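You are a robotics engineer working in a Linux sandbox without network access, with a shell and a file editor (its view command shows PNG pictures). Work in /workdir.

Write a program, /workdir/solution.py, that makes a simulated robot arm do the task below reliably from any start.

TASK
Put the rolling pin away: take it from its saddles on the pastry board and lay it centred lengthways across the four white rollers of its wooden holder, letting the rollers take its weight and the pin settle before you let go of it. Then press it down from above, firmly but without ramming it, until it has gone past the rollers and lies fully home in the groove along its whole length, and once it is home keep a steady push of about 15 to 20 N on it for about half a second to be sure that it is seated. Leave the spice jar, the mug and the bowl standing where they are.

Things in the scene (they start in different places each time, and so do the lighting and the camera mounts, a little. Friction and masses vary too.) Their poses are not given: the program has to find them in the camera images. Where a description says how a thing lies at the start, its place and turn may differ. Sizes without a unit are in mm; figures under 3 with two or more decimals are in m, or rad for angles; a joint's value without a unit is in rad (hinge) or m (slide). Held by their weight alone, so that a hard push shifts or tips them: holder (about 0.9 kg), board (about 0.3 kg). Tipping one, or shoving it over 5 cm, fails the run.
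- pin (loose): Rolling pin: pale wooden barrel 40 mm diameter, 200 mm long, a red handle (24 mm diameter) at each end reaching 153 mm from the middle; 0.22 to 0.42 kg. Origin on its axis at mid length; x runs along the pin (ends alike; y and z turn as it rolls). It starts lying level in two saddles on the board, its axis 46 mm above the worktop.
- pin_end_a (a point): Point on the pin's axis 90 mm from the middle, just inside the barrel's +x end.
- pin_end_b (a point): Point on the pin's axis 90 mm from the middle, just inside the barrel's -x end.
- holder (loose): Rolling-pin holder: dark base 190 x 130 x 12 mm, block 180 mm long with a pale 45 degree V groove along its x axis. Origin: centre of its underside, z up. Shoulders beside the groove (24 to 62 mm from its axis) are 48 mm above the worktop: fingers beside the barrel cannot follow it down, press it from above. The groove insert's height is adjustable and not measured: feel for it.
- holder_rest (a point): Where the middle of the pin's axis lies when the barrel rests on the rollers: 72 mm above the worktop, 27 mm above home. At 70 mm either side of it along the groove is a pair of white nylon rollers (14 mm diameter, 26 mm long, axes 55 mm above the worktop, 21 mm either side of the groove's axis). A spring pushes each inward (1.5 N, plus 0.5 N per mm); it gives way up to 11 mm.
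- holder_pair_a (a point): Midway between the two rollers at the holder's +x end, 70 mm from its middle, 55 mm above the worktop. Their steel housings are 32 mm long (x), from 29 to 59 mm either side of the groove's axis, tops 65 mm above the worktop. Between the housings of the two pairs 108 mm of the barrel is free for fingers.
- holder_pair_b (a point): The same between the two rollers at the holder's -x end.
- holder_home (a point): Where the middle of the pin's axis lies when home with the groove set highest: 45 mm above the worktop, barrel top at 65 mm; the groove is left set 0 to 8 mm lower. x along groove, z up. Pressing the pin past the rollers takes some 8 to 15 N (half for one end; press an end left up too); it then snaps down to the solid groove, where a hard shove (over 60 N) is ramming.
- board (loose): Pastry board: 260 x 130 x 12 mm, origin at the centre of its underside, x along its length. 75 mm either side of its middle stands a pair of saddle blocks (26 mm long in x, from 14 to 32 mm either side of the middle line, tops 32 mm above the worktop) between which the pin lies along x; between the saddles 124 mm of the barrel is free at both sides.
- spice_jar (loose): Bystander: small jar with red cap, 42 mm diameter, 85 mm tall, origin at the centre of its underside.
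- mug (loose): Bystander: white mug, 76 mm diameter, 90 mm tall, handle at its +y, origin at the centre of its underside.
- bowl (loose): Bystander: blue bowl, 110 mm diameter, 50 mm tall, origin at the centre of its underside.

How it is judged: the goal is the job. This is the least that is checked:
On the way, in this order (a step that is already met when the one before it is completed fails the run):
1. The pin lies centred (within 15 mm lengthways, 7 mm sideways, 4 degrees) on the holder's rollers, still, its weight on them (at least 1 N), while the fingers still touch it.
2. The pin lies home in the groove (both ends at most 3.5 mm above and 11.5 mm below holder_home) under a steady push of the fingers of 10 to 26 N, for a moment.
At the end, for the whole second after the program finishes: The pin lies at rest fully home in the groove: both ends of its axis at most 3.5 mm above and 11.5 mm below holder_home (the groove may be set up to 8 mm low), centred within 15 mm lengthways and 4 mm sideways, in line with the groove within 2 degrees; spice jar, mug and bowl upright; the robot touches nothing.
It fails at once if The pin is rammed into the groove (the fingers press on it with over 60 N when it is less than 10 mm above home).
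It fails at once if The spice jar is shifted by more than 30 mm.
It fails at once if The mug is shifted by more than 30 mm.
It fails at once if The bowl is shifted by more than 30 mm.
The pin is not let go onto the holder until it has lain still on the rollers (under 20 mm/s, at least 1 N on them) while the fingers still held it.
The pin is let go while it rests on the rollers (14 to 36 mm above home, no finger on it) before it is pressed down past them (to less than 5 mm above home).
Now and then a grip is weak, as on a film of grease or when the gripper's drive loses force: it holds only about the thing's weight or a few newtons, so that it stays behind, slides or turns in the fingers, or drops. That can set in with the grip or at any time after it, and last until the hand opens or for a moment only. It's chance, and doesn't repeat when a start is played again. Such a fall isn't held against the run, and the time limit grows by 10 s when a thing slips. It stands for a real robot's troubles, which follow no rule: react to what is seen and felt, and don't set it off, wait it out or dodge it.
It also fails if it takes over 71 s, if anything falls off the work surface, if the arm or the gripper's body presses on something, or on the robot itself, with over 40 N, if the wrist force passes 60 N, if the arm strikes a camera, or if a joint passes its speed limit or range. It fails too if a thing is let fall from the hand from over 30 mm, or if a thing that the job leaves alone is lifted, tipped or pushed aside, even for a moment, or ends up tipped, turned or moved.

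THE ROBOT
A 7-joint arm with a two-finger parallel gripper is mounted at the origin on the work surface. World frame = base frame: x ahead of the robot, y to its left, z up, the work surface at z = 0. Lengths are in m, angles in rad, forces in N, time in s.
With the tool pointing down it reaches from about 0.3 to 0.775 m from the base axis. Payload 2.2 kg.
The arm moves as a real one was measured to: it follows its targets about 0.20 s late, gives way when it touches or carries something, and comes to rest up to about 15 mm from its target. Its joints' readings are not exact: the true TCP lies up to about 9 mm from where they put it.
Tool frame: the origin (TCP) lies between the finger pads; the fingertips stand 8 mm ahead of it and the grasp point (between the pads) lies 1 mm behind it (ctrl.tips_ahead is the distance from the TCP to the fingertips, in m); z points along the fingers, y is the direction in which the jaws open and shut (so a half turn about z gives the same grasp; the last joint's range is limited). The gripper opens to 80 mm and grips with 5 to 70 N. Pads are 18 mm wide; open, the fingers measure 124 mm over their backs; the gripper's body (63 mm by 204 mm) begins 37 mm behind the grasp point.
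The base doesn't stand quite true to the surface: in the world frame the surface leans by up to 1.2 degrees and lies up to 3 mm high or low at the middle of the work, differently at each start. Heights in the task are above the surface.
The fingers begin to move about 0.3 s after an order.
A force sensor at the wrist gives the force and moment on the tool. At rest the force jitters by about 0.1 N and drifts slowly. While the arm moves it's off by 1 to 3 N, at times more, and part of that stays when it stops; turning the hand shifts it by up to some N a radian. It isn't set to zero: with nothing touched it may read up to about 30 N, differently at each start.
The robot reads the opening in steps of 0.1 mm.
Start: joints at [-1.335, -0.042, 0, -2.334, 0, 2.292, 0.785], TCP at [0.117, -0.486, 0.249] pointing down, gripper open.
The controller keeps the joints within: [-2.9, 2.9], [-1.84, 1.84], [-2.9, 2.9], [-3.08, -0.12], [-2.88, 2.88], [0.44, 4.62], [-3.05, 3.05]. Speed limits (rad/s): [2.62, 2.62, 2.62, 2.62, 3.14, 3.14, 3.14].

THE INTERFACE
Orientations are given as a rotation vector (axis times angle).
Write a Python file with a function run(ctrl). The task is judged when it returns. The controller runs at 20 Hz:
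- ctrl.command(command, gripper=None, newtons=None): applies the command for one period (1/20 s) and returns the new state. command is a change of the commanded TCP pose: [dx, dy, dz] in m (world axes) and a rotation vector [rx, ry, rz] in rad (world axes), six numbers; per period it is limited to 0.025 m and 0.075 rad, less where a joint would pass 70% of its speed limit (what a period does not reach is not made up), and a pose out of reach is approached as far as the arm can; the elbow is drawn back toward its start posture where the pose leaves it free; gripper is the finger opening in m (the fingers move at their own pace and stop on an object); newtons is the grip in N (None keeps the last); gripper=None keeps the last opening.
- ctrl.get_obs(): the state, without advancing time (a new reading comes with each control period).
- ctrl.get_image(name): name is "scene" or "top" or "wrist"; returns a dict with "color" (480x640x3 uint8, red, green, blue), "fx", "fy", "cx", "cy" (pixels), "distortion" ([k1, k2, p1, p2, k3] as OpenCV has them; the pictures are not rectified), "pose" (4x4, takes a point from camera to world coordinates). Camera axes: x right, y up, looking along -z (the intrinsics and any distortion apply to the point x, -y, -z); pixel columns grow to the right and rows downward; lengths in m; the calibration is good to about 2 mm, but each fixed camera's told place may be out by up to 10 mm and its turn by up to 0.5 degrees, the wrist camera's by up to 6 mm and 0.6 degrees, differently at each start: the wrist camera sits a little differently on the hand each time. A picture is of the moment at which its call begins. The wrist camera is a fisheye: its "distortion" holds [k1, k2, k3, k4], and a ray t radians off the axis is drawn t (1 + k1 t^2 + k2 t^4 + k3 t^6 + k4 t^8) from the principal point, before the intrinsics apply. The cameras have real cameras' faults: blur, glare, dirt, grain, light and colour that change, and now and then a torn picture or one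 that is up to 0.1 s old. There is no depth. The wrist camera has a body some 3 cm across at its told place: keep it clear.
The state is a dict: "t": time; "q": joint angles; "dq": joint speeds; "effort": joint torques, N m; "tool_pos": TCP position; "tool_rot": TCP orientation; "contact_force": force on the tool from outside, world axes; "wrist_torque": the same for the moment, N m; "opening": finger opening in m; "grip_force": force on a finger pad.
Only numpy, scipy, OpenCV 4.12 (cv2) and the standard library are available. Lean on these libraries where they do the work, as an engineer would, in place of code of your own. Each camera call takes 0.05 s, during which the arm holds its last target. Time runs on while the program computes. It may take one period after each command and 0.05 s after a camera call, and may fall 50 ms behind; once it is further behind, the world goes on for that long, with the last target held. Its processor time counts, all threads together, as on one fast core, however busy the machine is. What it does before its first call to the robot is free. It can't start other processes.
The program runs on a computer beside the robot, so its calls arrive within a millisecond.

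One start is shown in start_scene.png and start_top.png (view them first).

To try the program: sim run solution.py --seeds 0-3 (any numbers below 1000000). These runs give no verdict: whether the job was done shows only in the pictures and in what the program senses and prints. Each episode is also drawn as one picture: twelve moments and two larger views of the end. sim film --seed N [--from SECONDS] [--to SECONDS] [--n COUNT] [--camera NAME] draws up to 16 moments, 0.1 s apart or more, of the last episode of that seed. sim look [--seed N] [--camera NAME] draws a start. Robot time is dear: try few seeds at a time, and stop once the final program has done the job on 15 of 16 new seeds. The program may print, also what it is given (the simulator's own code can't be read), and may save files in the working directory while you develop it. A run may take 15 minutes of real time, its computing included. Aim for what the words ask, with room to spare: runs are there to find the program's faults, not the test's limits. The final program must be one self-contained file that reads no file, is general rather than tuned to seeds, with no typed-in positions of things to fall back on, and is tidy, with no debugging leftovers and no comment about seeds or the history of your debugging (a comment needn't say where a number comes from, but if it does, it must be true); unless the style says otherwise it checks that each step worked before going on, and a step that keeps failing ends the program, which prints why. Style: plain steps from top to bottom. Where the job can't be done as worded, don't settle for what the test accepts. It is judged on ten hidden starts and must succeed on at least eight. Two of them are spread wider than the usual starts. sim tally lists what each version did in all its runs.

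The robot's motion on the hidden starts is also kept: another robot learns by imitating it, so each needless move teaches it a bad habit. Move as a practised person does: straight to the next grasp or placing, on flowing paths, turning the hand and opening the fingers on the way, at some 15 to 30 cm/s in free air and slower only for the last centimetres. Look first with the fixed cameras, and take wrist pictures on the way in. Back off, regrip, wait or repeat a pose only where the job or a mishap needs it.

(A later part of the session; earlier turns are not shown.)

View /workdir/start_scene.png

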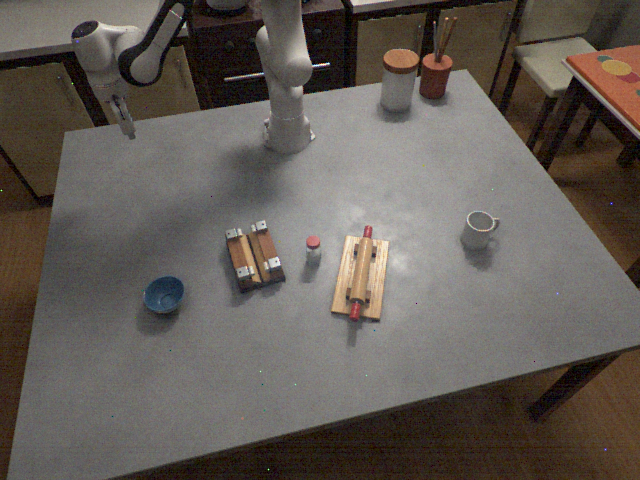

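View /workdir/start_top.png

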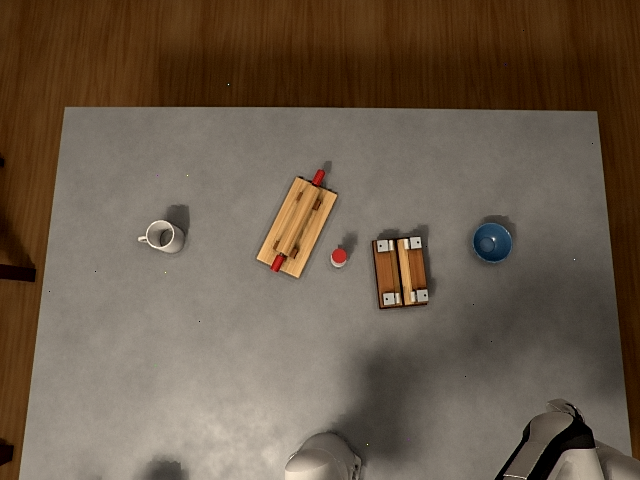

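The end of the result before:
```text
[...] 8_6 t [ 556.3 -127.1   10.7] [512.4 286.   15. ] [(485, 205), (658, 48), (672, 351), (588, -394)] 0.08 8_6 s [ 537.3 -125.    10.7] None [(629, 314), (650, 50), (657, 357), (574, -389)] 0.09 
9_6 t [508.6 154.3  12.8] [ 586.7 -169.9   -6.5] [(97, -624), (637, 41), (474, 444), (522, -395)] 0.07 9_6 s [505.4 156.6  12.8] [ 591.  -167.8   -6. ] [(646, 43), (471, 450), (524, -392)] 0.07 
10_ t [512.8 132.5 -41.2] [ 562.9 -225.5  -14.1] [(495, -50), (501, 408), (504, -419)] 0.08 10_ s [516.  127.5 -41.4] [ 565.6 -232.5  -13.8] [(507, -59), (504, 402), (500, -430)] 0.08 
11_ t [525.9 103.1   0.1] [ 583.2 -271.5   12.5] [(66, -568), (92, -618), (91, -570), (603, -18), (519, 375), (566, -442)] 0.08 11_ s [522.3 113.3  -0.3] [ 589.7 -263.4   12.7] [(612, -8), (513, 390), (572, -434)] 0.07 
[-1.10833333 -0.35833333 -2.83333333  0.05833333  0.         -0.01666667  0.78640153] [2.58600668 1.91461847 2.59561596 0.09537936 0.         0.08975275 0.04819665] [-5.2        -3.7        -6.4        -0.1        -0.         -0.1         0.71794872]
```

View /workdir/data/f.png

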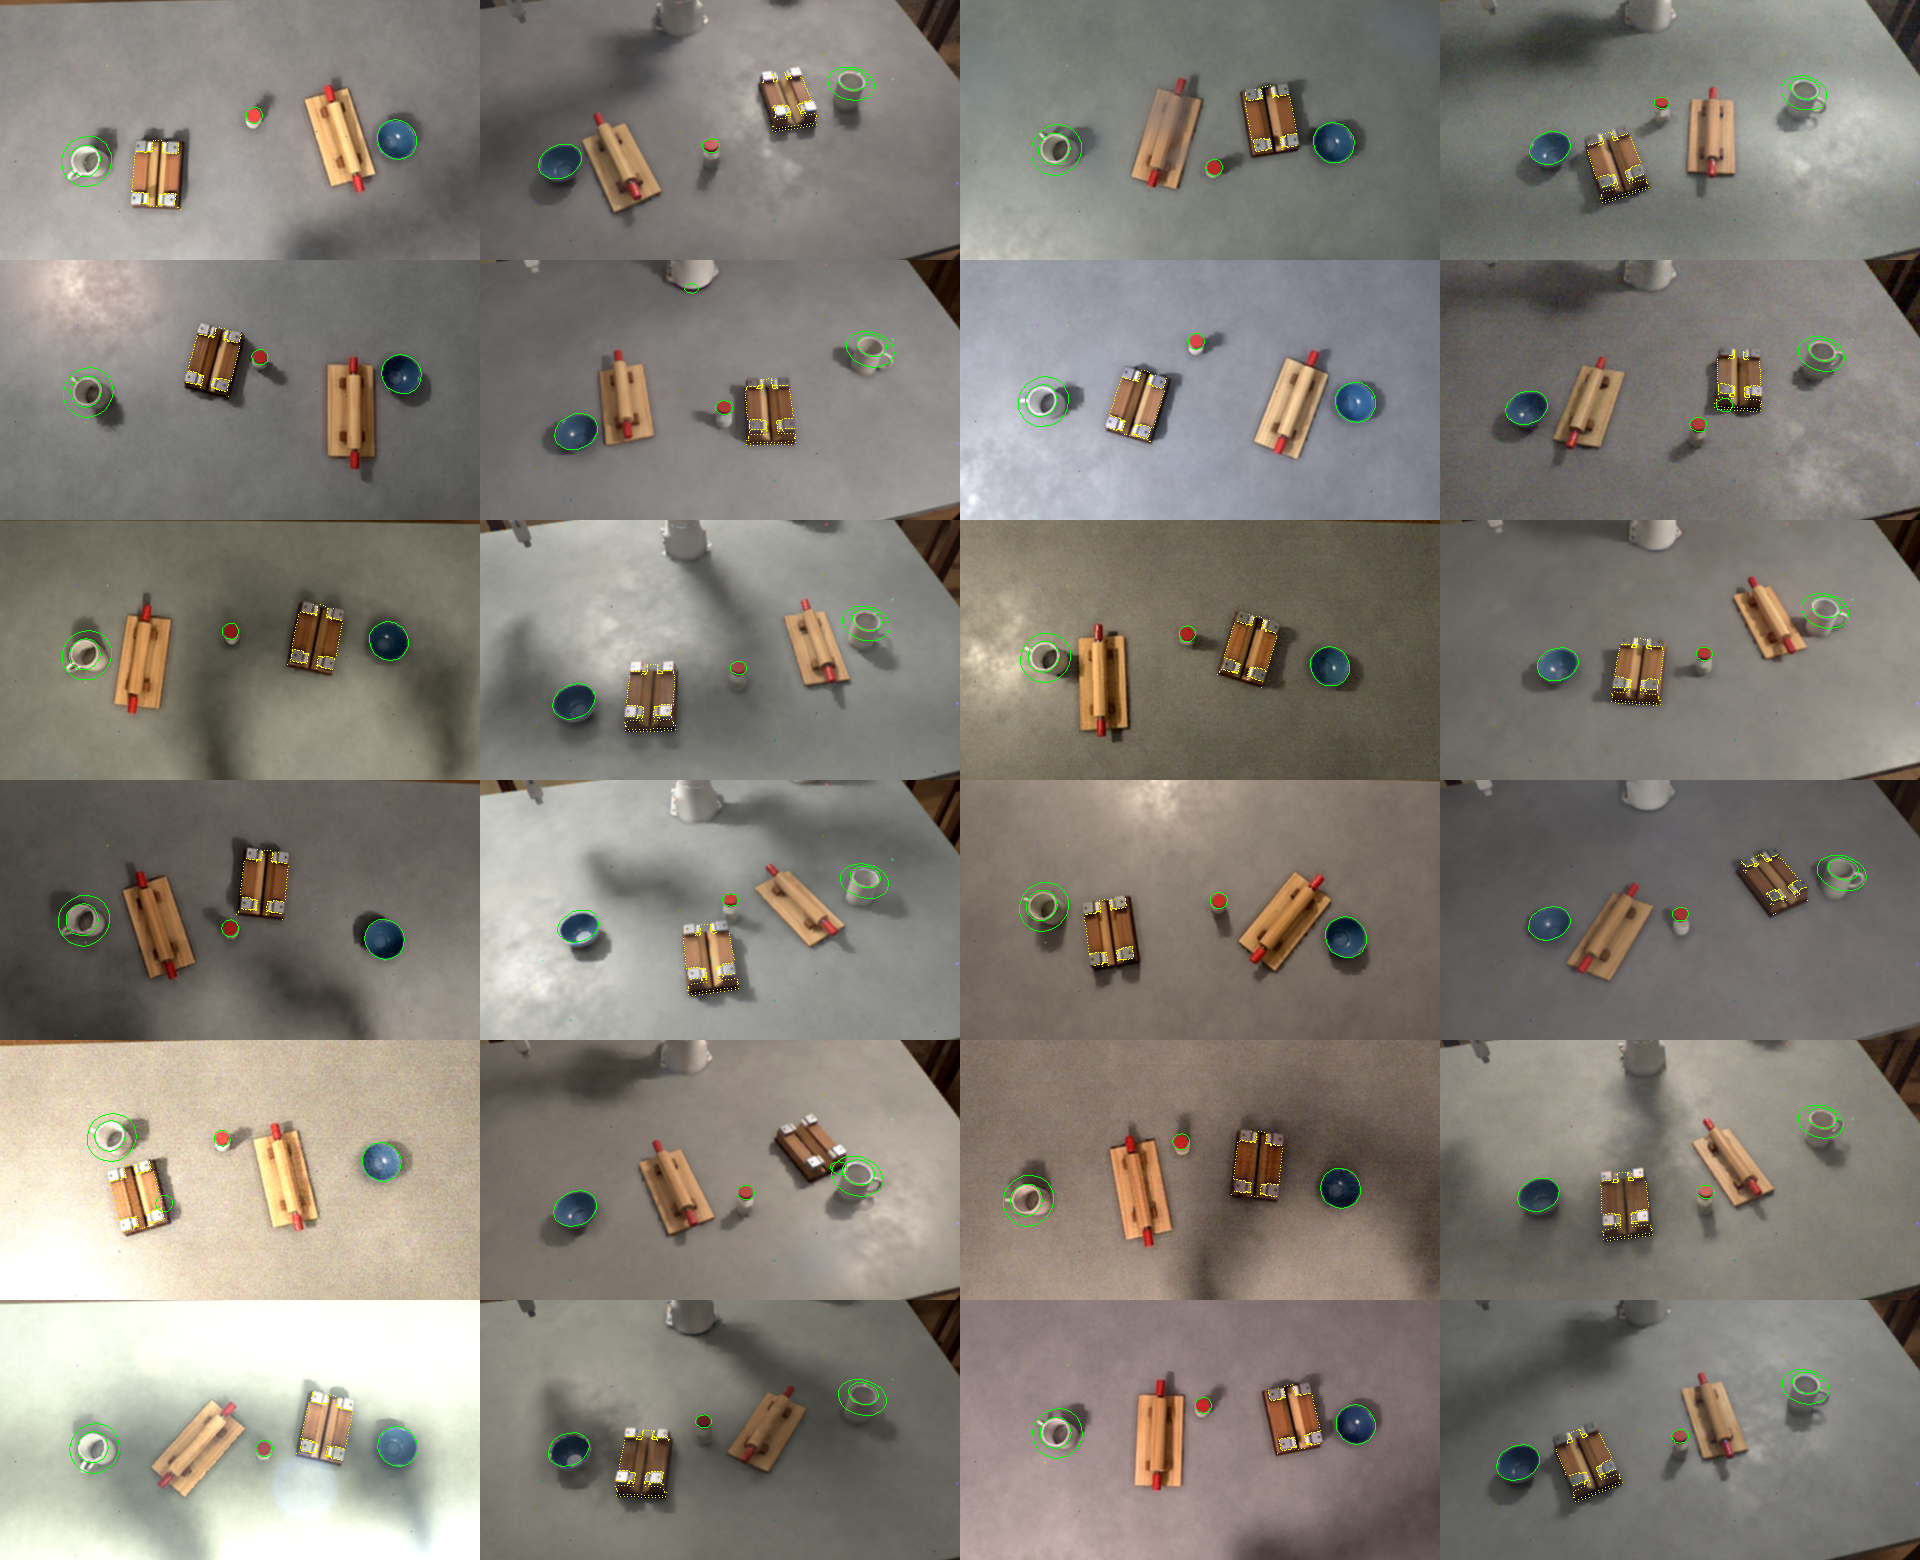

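```bash
cd /workdir; python3 - <<'E'
s=open('dev/p1.py').read()
s=s.replace("Box(BLACK, (-8, 8), (gap * s, (gap + 8) * s), (-7.5, 8), step=2)","Box(BLACK, (-8.5, 7), ((gap + 0.5) * s, (gap + 8.5) * s), (-9.5, 6.5), step=2)")
open('dev/p1.py','w').write(s)
s=open('dev/p2.py').read()
a=s.index("    jars = [cell"); b=s.index("    # The mug shows")
s=s[:a]+'''    free = (~plan.covers(board, 0.17, 0.05) & ~plan.covers(holder, 0.1, 0.07)
            & (np.linalg.norm(plan.xy, axis=-1) > 0.25) & (plan.xy[..., 0] > 0.2))
    jar = plan.peak(cv2.GaussianBlur(plan.red * free, (0, 0), 4))

'''+s[b:]
s=s.replace("lines *= (coloured == 0) & ~plan.covers(holder, 0.1, 0.07) & (np.linalg.norm(plan.xy, axis=-1) > 0.25)","lines *= free & (coloured == 0)")
s=s.replace('''    score = cv2.filter2D(lines, -1, ring / ring.sum() - beside / beside.sum())
    mug = plan.place(np.unravel_index(score.argmax(), score.shape))
    found += [(mug, 42 * MM, 90 * MM), (mug, 68 * MM, 75 * MM)]     # the second allows for its handle

    plan = Plan(picture, 45 * MM)
    return found + [(plan.place(cell), 55 * MM, 50 * MM) for cell in plan.blobs(plan.wood < -0.3, 5000, 16000)]
''','''    mug = plan.peak(cv2.filter2D(lines, -1, ring / ring.sum() - beside / beside.sum()))

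    plan = Plan(picture, 45 * MM)
    bowl = plan.peak(cv2.GaussianBlur(-plan.wood * free, (0, 0), 10))
    return [(jar, 21 * MM, 85 * MM), (bowl, 55 * MM, 50 * MM),
            (mug, 40 * MM, 90 * MM), (mug, 68 * MM, 75 * MM)]      # the last allows for the mug's handle
''')
a=s.index("    def blobs("); b=s.index("    def covers(")
s=s[:a]+'''    def peak(self, score):
        return self.place(np.unravel_index(score.argmax(), score.shape))

    def red_patches(self):
        """Centres, in cells, of the red patches about the size of a handle."""
        mask = self.red > np.clip(0.3 * np.percentile(self.red, 99.9), 0.15, 0.3)
        _, _, stats, centres = cv2.connectedComponentsWithStats(cv2.medianBlur(mask.astype(np.uint8), 3))
        area = stats[:, cv2.CC_STAT_AREA] * (self.CELL / MM) ** 2
        return centres[(300 < area) & (area < 3500), ::-1]

'''+s[b:]
s=s.replace("red_blobs","red_patches")
open('dev/p2.py','w').write(s)
E
cat > dev/p3.py <<'E'


# ---------------------------------------------------------------- the arm

class Arm:
    """Follows a reference pose. The arm is soft and has friction, so a trim is learnt on the way
    from how far it lies from where the reference was one lag ago."""

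    def __init__(self, ctrl):
        self.ctrl = ctrl
        self.read()
        self.reference = self.sent = self.tool
        self.history = [(-np.inf, self.tool)]
        self.trim = np.zeros(6)
        self.grip_order = None
        self.camera_error = np.eye(4)
        self.last_look = -np.inf

    def read(self):
        state = self.ctrl.get_obs()
        self.time, self.opening, self.grip_force = state["t"], state["opening"], state["grip_force"]
        self.tool = pose(state["tool_pos"], state["tool_rot"])
        self.force = np.array(state["contact_force"])

    @property
    def height(self):
        return self.tool[2, 3]

    def past_reference(self, delay=LAG):
        return next(frame for time, frame in reversed(self.history) if time <= self.time - delay + 1e-3)

    def step(self, reference=None, trimmed=(1, 1, 1)):
        """One control period. trimmed marks the axes along which the trim may learn."""
        if reference is not None:
            self.reference = reference
        error = difference(self.past_reference(), self.tool)
        velocity = (self.past_reference(LAG - PERIOD) - self.past_reference(LAG + PERIOD))[:3, 3] / (2 * PERIOD)
        error[:3] -= velocity * (error[:3] @ velocity) / (velocity @ velocity + 0.05 ** 2)   # mere lateness
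        error -= np.clip(error, -DEADBAND, DEADBAND)
        self.trim = np.clip(self.trim + TRIM_GAIN * error * np.r_[trimmed, 1, 1, 1], -MAX_TRIM, MAX_TRIM)

        change = difference(moved(self.reference, self.trim), self.sent)
        change = np.r_[limited(change[:3], 0.025), limited(change[3:], 0.075)]
        self.sent = moved(self.sent, change)
        self.history.append((self.time, self.reference))
        self.ctrl.command(change, gripper=self.grip_order, newtons=GRIP_FORCE)
        self.read()

    def wait(self, seconds, until=lambda: False, trimmed=(1, 1, 1)):
        """Hold still; tells whether the condition came true in time."""
        end = self.time + seconds
        while not until() and self.time < end:
            self.step(trimmed=trimmed)
        return until()

    def brake(self):
        velocity = difference(self.reference, self.past_reference(3 * PERIOD)) / 3
        for share in (0.7, 0.4, 0.15):
            self.step(moved(self.reference, share * velocity))

    def look_due(self):
        return self.time - self.last_look > LOOK_INTERVAL - 1e-3

    def look(self):
        """A wrist picture, which also notes where the hand was and what it hides."""
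        self.read()
        self.last_look = self.time
        picture = Picture(self.ctrl.get_image("wrist"), fisheye=True)
        picture.frame = self.tool @ self.camera_error @ relative(self.tool, picture.frame)
        picture.tool, picture.hand = self.tool, (self.tool, hand_solids(self.opening))
        self.read()
        return picture


class Move:
    """A flowing move through corner points to a goal that may be revised on the way.

    Corners are (point, rounding distance). The hand turns between the first corner and the last.
    Iterating drives the arm and yields the distance still to go after each period.
    """

    def __init__(self, arm, corners, goal, end_speed=0.0, gentle=False, trimmed=(1, 1, 1)):
        self.arm, self.start, self.trimmed = arm, arm.reference, trimmed
        self.goal = self.planned_goal = goal
        self.turn = difference(goal, self.start)[3:]

        points = [self.start[:3, 3]] + [point for point, _ in corners] + [goal[:3, 3]]
        line = [points[0]]
        u = np.linspace(0, 1, 40)[:, None]
        for (corner, rounding), following in zip(corners, points[2:]):
            share = 1 if following is points[-1] else 0.5
            before = corner + limited(line[-1] - corner, rounding)
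            after = corner + limited(share * (following - corner), rounding)
            line += list((1 - u) ** 2 * before + 2 * u * (1 - u) * corner + u ** 2 * after)
        line = np.array(line + [points[-1]])
        run = np.r_[0, np.cumsum(np.linalg.norm(np.diff(line, axis=0), axis=1) + 1e-7)]
        self.length = run[-1]
        self.run, spacing = np.linspace(0, self.length, int(self.length / (2 * MM)) + 4, retstep=True)
        self.points = np.column_stack([np.interp(self.run, run, axis) for axis in line.T])

        margin = min(70 * MM, 0.25 * self.length) if corners else 0
        u = np.clip((self.run - margin) / (self.length - 2 * margin), 0, 1)
        self.turned = u * u * (3 - 2 * u)

        bend = np.linalg.norm(np.gradient(np.gradient(self.points, spacing, axis=0), spacing, axis=0), axis=1)
        turning = np.gradient(self.turned, spacing) * np.linalg.norm(self.turn)
        speed = np.minimum(np.sqrt(ACCELERATION / (bend + 1e-6)), TURN_RATE / (turning + 1e-6)).clip(0.02, SPEED)
        if gentle:
            speed = np.minimum(speed, 0.02 + 2.2 * (self.length - self.run))
        speed[[0, -1]] = 0, end_speed
        gain = 2 * ACCELERATION * self.run
        squared = np.minimum.accumulate(speed ** 2 - gain) + gain
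        squared = np.minimum.accumulate((squared + gain)[::-1])[::-1] - gain
        speed = np.sqrt(np.maximum(squared, 1e-6))
        self.times = np.r_[0, np.cumsum(2 * spacing / (speed[1:] + speed[:-1]))]

    def __iter__(self):
        arm, revision, clock, last_time = self.arm, np.zeros(6), 0.0, self.arm.time - PERIOD
        while True:
            clock += min(arm.time - last_time, 2 * PERIOD)
            last_time = arm.time
            wanted = difference(self.goal, self.planned_goal) - revision
            revision += np.r_[limited(0.35 * wanted[:3], 3 * MM), limited(0.35 * wanted[3:], 0.025)]
            run, turned, *point = (np.interp(clock, self.times, values)
                                   for values in (self.run, self.turned, *self.points.T))
            frame = moved(self.start, np.r_[point - self.start[:3, 3], turned * self.turn])
            arm.step(moved(frame, revision), self.trimmed)
            yield self.length - run
            if clock >= self.times[-1] and np.linalg.norm(wanted[:3]) < 1.5 * MM and np.linalg.norm(wanted[3:]) < 0.02:
                return

    def complete(self):
        for _ in self:
            pass


def raised(frame, rise):
    return pose(rise * UP) @ frame


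def arch(start, goal, height, rounding):
    """Corners of a path that rises to the height, crosses clear of the base, and comes straight down."""
    here, there = (np.r_[frame[:2, 3], height] for frame in (start, goal))
    corners = [(here, 50 * MM)] if start[2, 3] < height - 15 * MM else []
    crossing = np.linspace(here, there, 21)
    nearest = crossing[np.linalg.norm(crossing[:, :2], axis=1).argmin()]
    if np.linalg.norm(nearest[:2]) < min(0.35, np.linalg.norm(here[:2]), np.linalg.norm(there[:2])):
        corners.append((np.r_[0.42 * unit(nearest[:2]), height], 0.25))
    return corners + [(there, rounding)]


def feel_down(arm, unloaded, push, speed, depth, enough):
    """Lower the hand until it meets the given upward force, and keep it so until enough(force, still)
    holds. Sideways forces are given way to. unloaded is the sensor's reading before the touch.
    Returns the height of the first touch, or None if it met nothing within depth."""
    stiffness = ARM_STIFFNESS / np.sum(arm.tool[:2, 3] ** 2)
    lowest, touched, heights = arm.height - depth, None, []
    end = arm.time + 8
    while arm.height > lowest and arm.time < end:
        force = arm.force - unloaded
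        heights.append(arm.height)
        if force[2] < 1:
            touched = arm.height if arm.height > lowest + depth - 1 and not touched else touched
        if force[2] > 1.2 and touched is None:
            touched = arm.height
        if enough(force[2], len(heights) > 4 and np.ptp(heights[-4:]) < 0.8 * MM):
            return touched
        # The force now felt answers the reference of one lag ago.
        wanted = arm.past_reference()[2, 3] - (push - force[2]) / stiffness
        drop = np.clip(0.3 * (arm.reference[2, 3] - wanted), -speed * PERIOD, speed * PERIOD)
        if touched is not None:
            arm.trim[:2] += SIDEWAYS_GIVE * PERIOD * (force[:2] - np.clip(force[:2], -0.7, 0.7))
        arm.step(raised(arm.reference, -drop), trimmed=(1, 1, 0))
    return None
E
sed -i '/if force\[2\] < 1:/,+1d' dev/p3.py
cat > dev/p4.py <<'E'


# ---------------------------------------------------------------- the steps of the job

HAND_DOWN = pose(rotvec=(np.pi, 0, 0))      # tool axes over a level frame


class Scene:
    """What is known of the things on the worktop."""

    def __init__(self, pin, holder, bystanders):
        self.pin, self.holder, self.bystanders = pin, holder, bystanders
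        self.board = raised(pin, -SADDLE_HEIGHT)
        self.fallen = False         # the pin has left its saddles and may lie aslant
        self.holder_sightings = []

    def shift(self, offset):
        """Correct the fixed camera's fix of everything but the pin by what the wrist camera found."""
        self.board, self.holder = pose(offset) @ self.board, pose(offset) @ self.holder
        self.bystanders = [(centre + offset[:2], radius, top) for centre, radius, top in self.bystanders]

    def sight_pin(self, picture, guess, reaches):
        slant = 8 if self.fallen else 0
        return fit_outline(picture, guess, PIN, [picture.hand, (self.board, BOARD), (self.holder, HOLDER)],
                           (20, 20, 15, 0, slant, 4), reaches)

    def sight_holder(self, picture, pin):
        holder, share = fit_outline(picture, self.holder, HOLDER, [picture.hand, (pin, PIN)],
                                    (10, 10, 8, 0.5, 0.5, 2), (14, 6, 3))
        if share > 0.45:
            self.holder_sightings.append(level(holder[:3, 3], heading_of(holder)))
            self.holder = median_pose(self.holder_sightings[-5:])
        return share > 0.45

    def rest(self):
        return raised(self.holder, REST_HEIGHT)

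    def clearance(self, points):
        """Least room between the points and anything they could come down on."""
        def over(frame, half_x, half_y, top, margin, radius=0):
            local = apply(np.linalg.inv(frame), points)
            beside = np.linalg.norm(np.maximum(abs(local[:, :2]) - (half_x, half_y), 0), axis=1) - radius
            return np.maximum(beside - margin, local[:, 2] - top - 0.7 * margin).min()

        rooms = [over(self.board, 1, 1, 0, 6 * MM), over(self.board, 0.13, 0.065, 12 * MM, 6 * MM),
                 over(self.holder, 0.095, 0.065, 48 * MM, 6 * MM)]
        for end in SIDES:
            rooms += [over(self.board @ pose((0.075 * end, 0, 0)), 0.013, 0.032, 32 * MM, 6 * MM),
                      over(self.holder @ pose((0.07 * end, 0, 0)), 0.016, 0.059, 65 * MM, 6 * MM)]
        return min(rooms + [over(pose((*centre, self.board[2, 3])), 0, 0, top, 15 * MM, radius)
                            for centre, radius, top in self.bystanders])


def calibrate_wrist_camera(arm):
    """Learn how the camera sits on the hand from where it sees the finger pads."""
    for _ in range(4):
        picture = arm.look()
        seen, share = fit_outline(picture, picture.tool, pad_solids(arm.opening), [],
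                                  (5, 5, 5, 0.4, 0.4, 0.4), (16, 8, 4, 3))
        error = relative(seen, picture.tool)
        if share > 0.5 and np.linalg.norm(error[:3, 3]) < 11 * MM:
            arm.camera_error = error
            return
    print("The finger pads are not clear in the wrist picture: using the camera's told place.")


def survey(arm):
    for name in ("top", "top", "scene") * 3:
        picture = Picture(arm.ctrl.get_image(name))
        pin = find_pin(picture, SADDLE_HEIGHT)
        holder = None if pin is None else find_holder(picture, pin)
        if holder is not None:
            scene = Scene(pin, holder, find_bystanders(picture, pin, holder))
            arm.read()
            return scene
    raise Failed("the fixed cameras do not show both the pin and the holder")


def choose_grasp(scene):
    """Tool pose in the pin's frame: upright at its middle, or leant about its axis and shifted
    along it just enough to keep the hand clear of the neighbours."""
    gap = PICK_OPENING / 2 / MM
    underside = MM * np.array(
        [(x, y, -38) for x in (-32, 0, 32) for y in np.linspace(-102, 102, 21)]
        + [(x, (gap + out) * side, z) for x in (-10, 10) for side in SIDES for out, z in ((0, 8), (12, 8), (22, -20))]
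        + [(x, y, -65) for x in (60, 95) for y in (-5, 25)])
    options = []
    for lean, shift in itertools.product((0, 6, -6, 12, -12, 18, -18, 25, -25), (0, 15, -15, 30, -30, 42, -42)):
        grasp = pose((shift * MM, 0, 0), (np.radians(lean), 0, 0)) @ HAND_DOWN
        shortfall = max(0, -scene.clearance(apply(scene.pin @ grasp, underside))) / MM
        options.append((10 * shortfall + abs(lean) + 1.2 * abs(shift), shortfall, grasp))
        if not shortfall and not lean and not shift:
            break
    _, shortfall, grasp = min(options, key=lambda option: option[0])
    if shortfall > 8:
        raise Failed("there is no room for the hand around the pin")
    return grasp


def holding(arm):
    return 33 * MM < arm.opening < 44 * MM


def pick(arm, scene):
    """Go to the pin and grip it. Returns its pose in the tool frame, or None if that failed."""
    if not 0.28 < np.linalg.norm(scene.pin[:2, 3]) < REACH:
        raise Failed("the pin is out of reach")
    scene.pin = outward(scene.pin, heading_of(arm.tool))
    first_fix, grasp = scene.pin, choose_grasp(scene)
    goal = scene.pin @ grasp
    near = np.linalg.norm((goal - arm.tool)[:2, 3]) < 30 * MM
    height = max(arm.reference[2, 3], goal[2, 3] + 40 * MM) if near else 0.2
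    arm.grip_order = PICK_OPENING
    move = Move(arm, arch(arm.reference, goal, height, 0.09), goal, gentle=True)
    sightings = []
    for to_go in move:
        if 15 * MM < to_go < 0.33 and arm.look_due():
            pin, share = scene.sight_pin(arm.look(), scene.pin, (14, 6, 3) if len(sightings) > 1 else (28, 10, 4))
            if share > 0.5:
                sightings.append(pin)
                scene.pin = median_pose(sightings[-5:])
                move.goal = scene.pin @ grasp
                if not scene.fallen:
                    scene.shift(scene.pin[:3, 3] - first_fix[:3, 3])
                    first_fix = scene.pin
        if to_go < 55 * MM and not sightings and not near:
            print("The wrist camera does not see the pin where it was expected.")
            arm.brake()
            return None
        if to_go < 45 * MM and arm.force[2] - scene.empty_force > 12:
            print("The hand came down on something.")
            arm.brake()
            return None
    arm.wait(0.6, lambda: np.linalg.norm(difference(move.goal, arm.tool)[:3]) < 6 * MM)
    scene.empty_force = arm.force[2]
    arm.grip_order = 0.0
    arm.wait(0.4)
    if not arm.wait(0.8, lambda: holding(arm) and arm.grip_force > 0.7 * GRIP_FORCE, trimmed=(0, 0, 0)):
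        print(f"No firm grip: {arm.opening / MM:.0f} mm, {arm.grip_force:.0f} N.")
        return None
    x, _, z = relative(arm.tool, scene.pin)[:3, 3]
    axis = relative(arm.tool, scene.pin)[:3, 0]
    return pose((x, 0, z), (0, -np.arctan2(axis[2], axis[0]), 0)) @ HAND_DOWN


class Grip:
    """Keeps track of how the pin lies in the fingers."""

    def __init__(self, held):
        self.held = self.as_gripped = held
        self.sightings = [held, held]

    def watch(self, picture, scene):
        others = [picture.hand, (scene.board, BOARD), (scene.holder, HOLDER)]
        best, best_share = None, 0.5
        for slant in np.radians((0, 12, -12, 24, -24)):
            turned = pose(rotvec=(0, slant, 0)) @ self.as_gripped if slant else self.sightings[-1]
            pin, share = fit_outline(picture, picture.tool @ turned, PIN, others, (10, 1, 6, 0, 6, 0.5), (16, 6, 3))
            if share > best_share:
                best, best_share = relative(picture.tool, pin), share
            if best_share > 0.65:
                break
        if best is not None:
            self.sightings.append(best)
            change = difference(median_pose(self.sightings[-3:]), self.as_gripped)
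            # Depth and slant are seen less exactly than they were known at the grip.
            slid, turned = abs(change[2]) > 5 * MM, abs(change[4]) > np.radians(4)
            self.held = moved(self.as_gripped, change * (1, 0, slid or turned, 0, turned, 0))

    def tool_for(self, pin):
        return pin @ np.linalg.inv(self.held)


def carry(arm, scene, grip):
    """Bring the pin to just above the rollers. Returns the force reading with the pin hanging in
    the hand, or None if the pin is lost."""
    scene.holder = outward(scene.holder, heading_of(arm.tool))
    scene.holder_sightings = []

    def goal():
        return grip.tool_for(raised(scene.rest(), LAY_GAP))

    near = np.linalg.norm((goal() - arm.tool)[:2, 3]) < 20 * MM
    height = scene.holder[2, 3] + (REST_HEIGHT + 45 * MM if near else CARRY_HEIGHT)
    move = Move(arm, arch(arm.reference, goal(), height, 55 * MM), goal(), end_speed=0.02, gentle=True)
    start, forces = arm.height, []
    for to_go in move:
        if not holding(arm):
            arm.brake()
            return None
        if to_go < 35 * MM:
            forces.append(arm.force)
            if len(forces) > 6 and min(f[2] for f in forces[-2:]) > np.median(forces, axis=0)[2] + 2:
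                break
        if to_go > 6 * MM and arm.look_due() and (near or arm.height > start + 30 * MM or to_go < 0.15):
            picture = arm.look()
            grip.watch(picture, scene)
            if to_go < 0.3:
                scene.sight_holder(picture, picture.tool @ grip.held)
            move.goal = goal()
    if not scene.holder_sightings:
        print("The wrist camera did not make out the holder on the way in.")
    return np.median(forces[:-2], axis=0)


def lasting(seconds, condition):
    """A test of (force, still) that is true once the condition has held for that long."""
    record = []

    def test(force, still):
        record.append(condition(force) and still)
        return len(record) * PERIOD >= seconds and all(record[-round(seconds / PERIOD):])
    return test


def lay_down(arm, scene, grip, hanging):
    """Let the rollers take the pin's weight and see that it has settled centred on them."""
    weight = np.clip(scene.empty_force - hanging[2], 2.2, 4.1)
    touched = feel_down(arm, hanging, weight + 0.5, 0.025, LAY_GAP + 14 * MM,
                        lasting(0.3, lambda force: force > weight - 0.6))
    if touched is None or not holding(arm):
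        print("The rollers did not take the pin's weight.")
        return False
    picture = arm.look()
    grip.watch(picture, scene)
    scene.pin = picture.tool @ grip.held
    scene.sight_holder(picture, scene.pin)
    on_holder = relative(scene.rest(), scene.pin)
    if (abs(on_holder[:3, 3]) > np.array([10, 5, 9]) * MM).any() or abs(heading_of(on_holder)) > np.radians(3):
        print("The pin is off centre on the rollers by", np.round(on_holder[:3, 3] / MM), "mm.")
        return False
    return True


def find_again(arm, scene):
    """Open the hand and find where the pin has come to rest."""
    arm.grip_order = PICK_OPENING
    arm.wait(1.2, lambda: arm.opening > 50 * MM, trimmed=(0, 0, 0))
    for expected in (scene.pin, scene.rest()):
        if np.linalg.norm((expected - arm.tool)[:2, 3]) < 60 * MM and arm.height > expected[2, 3] - 10 * MM:
            pin, share = scene.sight_pin(arm.look(), expected, (14, 6, 3))
            if share > 0.65 and np.linalg.norm((pin - expected)[:3, 3]) < 8 * MM:
                scene.pin = pin
                return

    scene.fallen = True
    radial = np.arctan2(arm.tool[1, 3], arm.tool[0, 3])
    over = level(np.r_[arm.reference[:2, 3], 0.24], heading_of(arm.reference)) @ HAND_DOWN
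    drawn_back = level([0.4 * np.cos(radial), 0.4 * np.sin(radial), 0.36], radial) @ HAND_DOWN
    for viewpoint in (over, drawn_back):
        Move(arm, [], viewpoint).complete()
        previous = None
        for _ in range(8):
            arm.wait(0.2)
            pin = spot_fallen_pin(arm, scene)
            if pin is not None and previous is not None and np.linalg.norm((pin - previous)[:2, 3]) < 3 * MM:
                scene.pin = pin
                return
            previous = pin
    raise Failed("the pin cannot be found lying still")


def spot_fallen_pin(arm, scene):
    picture = arm.look()
    best, best_share = None, 0.5
    for height in (PIN_RADIUS, SADDLE_HEIGHT, REST_HEIGHT):
        guess = find_pin(picture, scene.board[2, 3] + height)
        if guess is not None:
            pin, share = scene.sight_pin(picture, guess, (14, 8, 4, 3))
            if share > best_share:
                best, best_share = pin, share
    arm.read()
    return best


def is_in_groove(scene):
    x, y, z = relative(scene.rest(), scene.pin)[:3, 3]
    return abs(x) < 40 * MM and abs(y) < 8 * MM and z < -14 * MM and abs(relative(scene.holder, scene.pin)[1, 0]) < 0.1


def place_on_rollers(arm, scene):
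    """Pick the pin up and lay it down, starting over after a slip."""
    for _ in range(5):
        held = pick(arm, scene)
        if held is not None:
            grip = Grip(held)
            for _ in range(3):
                hanging = carry(arm, scene, grip)
                if hanging is not None and lay_down(arm, scene, grip, hanging):
                    return
                if not holding(arm):
                    print("The pin slipped out of the fingers.")
                    break
            else:
                raise Failed("the pin will not settle centred on the rollers")
        find_again(arm, scene)
        if is_in_groove(scene):
            print("The pin fell past the rollers before it could be laid on them; seating it from there.")
            return
    raise Failed("the pin could not be brought to the holder")


def let_go(arm):
    arm.grip_order = RELEASE_OPENING
    if not arm.wait(1.5, lambda: arm.opening > 45 * MM, trimmed=(0, 0, 0)):
        raise Failed("the fingers do not open")


def press(arm, scene, along):
    """Press on top of the barrel with the fingers shut, `along` from the holder's middle,
    until the push has been steady for half a second. Returns how far the pin went down."""
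    top = scene.rest()[2, 3] + PIN_RADIUS + arm.ctrl.tips_ahead
    above = scene.holder @ pose((along, 0, top + PRESS_GAP - scene.holder[2, 3])) @ HAND_DOWN
    corner = np.r_[arm.reference[:2, 3], max(above[2, 3], arm.reference[2, 3])]
    for _ in Move(arm, [(corner, 10 * MM)], above):
        if arm.height > top - 20 * MM:
            arm.grip_order = 0.0
    arm.grip_order = 0.0
    forces = []
    if not arm.wait(2, lambda: forces.append(arm.force) or (arm.opening < 20 * MM and len(forces) > 5)):
        raise Failed("the fingers do not shut")
    touched = feel_down(arm, np.median(forces[-4:], axis=0), SEATING_PUSH, 0.035, PRESS_GAP + 48 * MM,
                        lasting(0.55, lambda force: 15.5 < force < 19.5))
    return None if touched is None else top - arm.height


def lift_off(arm, scene):
    """Ease off the push, rise, and return how far each end of the pin lies above home."""
    eased = arm.reference.copy()
    eased[2, 3] = arm.height
    arm.trim[:2] *= 0.5
    Move(arm, [], raised(eased, 80 * MM), trimmed=(0, 0, 0)).complete()
    arm.wait(LAG, trimmed=(0, 0, 0))
    scene.fallen = True
    for _ in range(3):
        picture = arm.look()
        fits = [scene.sight_pin(picture, raised(scene.holder, height * MM) @ pose(rotvec=(0, slant, 0)), (14, 6, 3))
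                for height, slant in ((41, 0), (57, 0.18), (57, -0.18), (72, 0))]
        pin, share = max(fits, key=lambda fit: fit[1])
        if share > 0.5:
            scene.pin = pin
            scene.sight_holder(picture, pin)
            return apply(relative(scene.holder, pin), [(-0.09, 0, 0), (0.09, 0, 0)])[:, 2] - HOME_HEIGHT
    return None


def press_home(arm, scene):
    along = 0.0
    for _ in range(4):
        stroke = press(arm, scene, along)
        ends = lift_off(arm, scene)
        print("stroke", stroke, "ends", ends)
        if along:
            along = 0.0
        elif stroke is not None and stroke > 22 * MM:
            return
        elif ends is not None:
            along = SIDES[ends.argmax()] * 45 * MM
    raise Failed("the pin does not go home in the groove")


def run(ctrl):
    arm = Arm(ctrl)
    try:
        scene = survey(arm)
        scene.empty_force = arm.force[2]
        calibrate_wrist_camera(arm)
        place_on_rollers(arm, scene)
        let_go(arm)
        press_home(arm, scene)
        print("The pin is home.")
    except Failed as reason:
        print("Stopped:", reason)
E
python3 - <<'E'
s=open('/workdir/dev/p1.py').read()
s=s.replace("REACH = 0.76\n",'''
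REACH = 0.76
PERIOD = 0.05
LAG = 0.2                       # the arm follows its targets this late
SPEED = 0.28
ACCELERATION = 0.7
TURN_RATE = 0.9
TRIM_GAIN = 0.12                # per period
DEADBAND = np.repeat([0.4 * MM, 0.002], 3)
MAX_TRIM = np.repeat([25 * MM, 0.06], 3)
ARM_STIFFNESS = 250             # divided by the reach squared, the vertical stiffness in N/m
SIDEWAYS_GIVE = 1.5 * MM        # per second and newton
LOOK_INTERVAL = 0.2

GRIP_FORCE = 50
PICK_OPENING = 68 * MM
RELEASE_OPENING = 54 * MM
LAY_GAP = 7 * MM                # the hand goes by feel from this far above the expected touch
PRESS_GAP = 8 * MM
SEATING_PUSH = 17.5
''')
open('/workdir/dev/p1.py','w').write(s)
E
cat dev/p1.py dev/p2.py dev/p3.py dev/p4.py > solution.py
cat > dev/wrap.py <<'E'

_run=run; _fit=fit_outline
def run(ctrl):
    global fit_outline
    import time,hashlib
    c=Rec(ctrl)
    def fit(picture,guess,solids,others,spread,reaches=(14,6,3)):
        t=time.process_time(); r=_fit(picture,guess,solids,others,spread,reaches)
        c.notes.append((len(c.ims)-1,'pin' if solids is PIN else 'holder' if solids is HOLDER else 'pads',guess,r[0],r[1],picture.frame,time.process_time()-t)); return r
    fit_outline=fit
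    for name in ('choose_grasp','pick','carry','lay_down','find_again','press','lift_off','feel_down'):
        def w(f,name=name):
            def g(*a,**k):
                r=f(*a,**k); o=ctrl.get_obs()
                v=r
                if isinstance(r,np.ndarray) and r.shape==(4,4): v=np.round(np.r_[r[:3,3]*1e3,Rotation.from_matrix(r[:3,:3]@HAND_DOWN[:3,:3]).as_euler('xyz',degrees=True)],1)
                elif r is not None and not isinstance(r,bool): v=np.round(r,4)
                if name=='lay_down': v=(r,np.round(relative(a[1].rest(),a[1].pin)[:3,3]*1e3,1).tolist(),round(np.degrees(heading_of(relative(a[1].rest(),a[1].pin))),1),'W',round(a[1].empty_force-a[3][2],1))
                if name=='lift_off': v=(v,np.round(relative(a[1].rest(),a[1].pin)[:3,3]*1e3,1).tolist())
                print('%.2f'%o['t'],name,v); return r
            return g
        globals()[name]=w(globals()[name])
    np.set_printoptions(suppress=True)
    try: _run(c)
    finally:
        f=c.ims[0][1]['contact_force']; name='run_%d_%d'%(abs(f[0])*100,abs(f[2])*100); print(name); c.save('/workdir/data/%s.pkl'%name)
E
cat > dev/go.sh <<'E'
cd /workdir; cat solution.py dev/rec.py dev/wrap.py $2 > dev/logged.py; sim run dev/logged.py --seeds $1
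E
sh dev/go.sh 0
```

```text
seed 0: ran (15.34 s, 0.14 s of it while the program computed)
  peaks (forces smoothed over 0.04 s; joint_speed as a share of its limit): {'wrist_N': 19.53, 'joint_speed': 0.39}
  printed:
    0.16 choose_grasp [ 0.  0.  0. -0.  0.  0.]
    4.96 pick [-3.8  0.  -3.7 -0.  -0.4  0. ]
    7.61 carry [  3.0418   8.9776 -20.4236]
    8.56 feel_down 0.0725
    8.61 lay_down (True, [2.7, 0.4, 1.4], np.float64(0.2), 'W', np.float64(3.3))
    12.86 feel_down 0.1047
    12.86 press 0.0281
    14.04 lift_off (array([-0.0163, -0.0117]), [6.0, 1.1, -41.0])
    stroke 0.028137144555198515 ends [-0.0162701 -0.0116866]
    The pin is home.
    run_513_1643
seed 0 drawn, picture: /workdir/pics/film_15_0.png
1 run
```

```bash
cd /workdir; python3 dev/plot.py data/run_513_1643.pkl; cat > dev/notes.py <<'E'
import sys,pickle; sys.path.insert(0,'dev'); sys.path.insert(0,'.')
from draw import *; import solution as S
np.set_printoptions(suppress=True,linewidth=200)
d=pickle.load(open(sys.argv[1],'rb'))
for i,k,g,r,s,fr,dt in sorted(d['notes'],key=lambda n:n[1]):
    o=d['ims'][i][1]; tool=S.pose(o['tool_pos'],o['tool_rot'])
    print(k,i,'t%.2f'%o['t'],'z%.0f'%(o['tool_pos'][2]*1e3),six(r),'%.2f'%s,six(S.relative(tool,r)@S.HAND_DOWN) if k!='holder' else '','%.0fms'%(dt*1e3))
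E
python3 dev/notes.py data/run_513_1643.pkl
```

View /workdir/data/p.png

View /workdir/pics/film_15_0.png

```text
holder 0 t0.00 z250 [ 596.2 -202.1    0.     0.     0.     7.9] 0.87  20ms
holder 11 t5.76 z129 [ 595.1 -206.8    3.7    0.2   -0.4    7.1] 0.86  20ms
holder 12 t5.96 z148 [ 595.4 -208.     3.1    0.2   -0.2    7.3] 0.84  20ms
holder 13 t6.16 z152 [ 595.9 -207.9    3.7    0.1   -0.3    7.3] 0.75  20ms
holder 14 t6.36 z156 [ 595.9 -207.     5.2    0.1   -0.3    7.2] 0.72  26ms
holder 15 t6.56 z161 [ 595.9 -207.2    6.1    0.3   -0.2    7.2] 0.78  20ms
holder 16 t6.76 z155 [ 597.6 -215.5    0.7    0.1    0.1    7. ] 0.76  24ms
holder 17 t6.96 z132 [ 595.4 -207.6    4.8    0.     0.     7.5] 0.83  19ms
holder 18 t7.16 z108 [ 595.4 -208.2    3.1    0.    -0.     7.5] 0.75  24ms
holder 19 t7.36 z94 [ 595.  -208.2    2.4   -0.1   -0.2    7.9] 0.71  24ms
holder 20 t8.56 z72 [ 594.3 -208.2    1.4   -0.1   -0.2    7.8] 0.70  16ms
holder 21 t13.91 z159 [ 595.8 -209.9    1.4   -0.    -0.1    7.8] 0.69  24ms
pads 1 t0.11 z250 [ 115.  -484.3  252.4 -179.9   -0.   -76.4] 0.72 [  -2.4    1.4   -2.8 -179.9   -0.    -0.1] 13ms
pin 2 t2.21 z222 [566.1  79.3  50.7   0.    0.  -16.2] 0.60 [   1.8 -263.1  170.1    1.    -1.3  -23.7] 17ms
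pin 3 t2.41 z219 [562.4  74.   54.    0.    0.  -14.9] 0.72 [  24.3 -199.9  167.7   -0.3   -1.1  -18.9] 13ms
pin 4 t2.61 z217 [562.3  74.2  55.5   0.    0.  -15.2] 0.66 [  30.1 -143.9  164.2   -0.6   -1.2  -12.2] 18ms
pin 5 t2.81 z213 [565.1  77.   53.2   0.    0.  -14.4] 0.73 [ 26.5 -91.5 162.5  -0.8  -1.4  -7.1] 13ms
pin 6 t3.01 z203 [564.4  76.8  52.5   0.    0.  -14.7] 0.71 [ 16.  -42.7 151.3  -0.9  -1.   -2.3] 21ms
pin 7 t3.21 z174 [562.8  77.2  51.3   0.    0.  -15.4] 0.69 [  8.  -14.4 122.4  -0.5   0.4   0.8] 16ms
pin 8 t3.41 z129 [563.7  77.   44.1   0.    0.  -15.9] 0.95 [ 3.  -5.2 85.4 -0.3  1.4  1.9] 15ms
pin 9 t3.61 z94 [563.1  78.1  45.4   0.    0.  -16.3] 0.89 [-0.9 -5.  48.2 -0.4  1.7  2. ] 15ms
pin 10 t5.56 z86 [571.1  76.3  84.6   0.3   4.8 -16.2] 0.73 [-3.1  0.3  1.3 -0.  -5.2  0.1] 14ms
pin 11 t5.76 z129 [568.7  70.7 127.    0.1  -2.7 -15.3] 0.83 [-6.8  0.2  1.7 -0.   1.9  0.2] 18ms
pin 12 t5.96 z148 [565.2  39.6 148.9  -0.2  -2.  -12.6] 0.79 [-7.4  0.7 -0.5 -0.   1.3  0.1] 14ms
pin 13 t6.16 z152 [564.5 -19.4 153.   -0.4  -1.7  -7.9] 0.74 [-7.6  0.5 -1.4 -0.   1.2  0.4] 11ms
pin 14 t6.36 z156 [562.8 -80.2 159.7  -0.6  -0.3  -1.4] 0.84 [-8.   0.2 -4.2 -0.  -0.1  0.3] 17ms
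pin 15 t6.56 z161 [ 569.1 -134.   164.7   -0.6   -0.3    4.5] 0.83 [-8.   0.1 -4.2 -0.  -0.2  0.4] 12ms
pin 16 t6.76 z155 [ 579.3 -178.1  159.    -0.5   -0.5    7.4] 0.86 [-7.9 -0.1 -3.8 -0.  -0.2  0.4] 15ms
pin 17 t6.96 z132 [ 586.3 -197.8  136.1    0.1    0.5    8.1] 0.81 [-8.  -0.1 -3.8 -0.  -0.4  0.3] 16ms
pin 18 t7.16 z108 [ 589.8 -200.   119.1    0.7    0.7    8.3] 0.84 [ -9.8  -0.6 -10.8  -0.    0.1   0.1] 14ms
pin 19 t7.36 z94 [ 595.8 -202.2   98.3    0.8    1.1    8. ] 0.82 [-8.   0.3 -4.3 -0.  -0.5  0.2] 13ms
pin 20 t8.56 z72 [ 598.2 -208.    75.8    0.1   -0.3    7.6] 0.75 [-7.8  0.5 -3.8 -0.  -0.1  0.1] 11ms
pin 21 t13.91 z159 [ 601.2 -206.3   33.4    0.    -1.5    7.3] 0.86 [  0.7  -6.7 125.6   0.7   0.7   0.1] 17ms
pin 21 t13.91 z159 [ 599.5 -208.7   48.5    0.     1.4    7.7] 0.84 [ -1.1  -4.3 110.5   0.8  -2.1  -0.4] 24ms
pin 21 t13.91 z159 [ 599.8 -208.2   45.4    0.    -0.1    7.5] 0.78 [ -0.8  -4.8 113.6   0.7  -0.6  -0.1] 20ms
pin 21 t13.91 z159 [ 599.4 -208.9   49.5    0.     1.4    7.8] 0.80 [ -1.2  -4.1 109.5   0.8  -2.2  -0.4] 16ms
```

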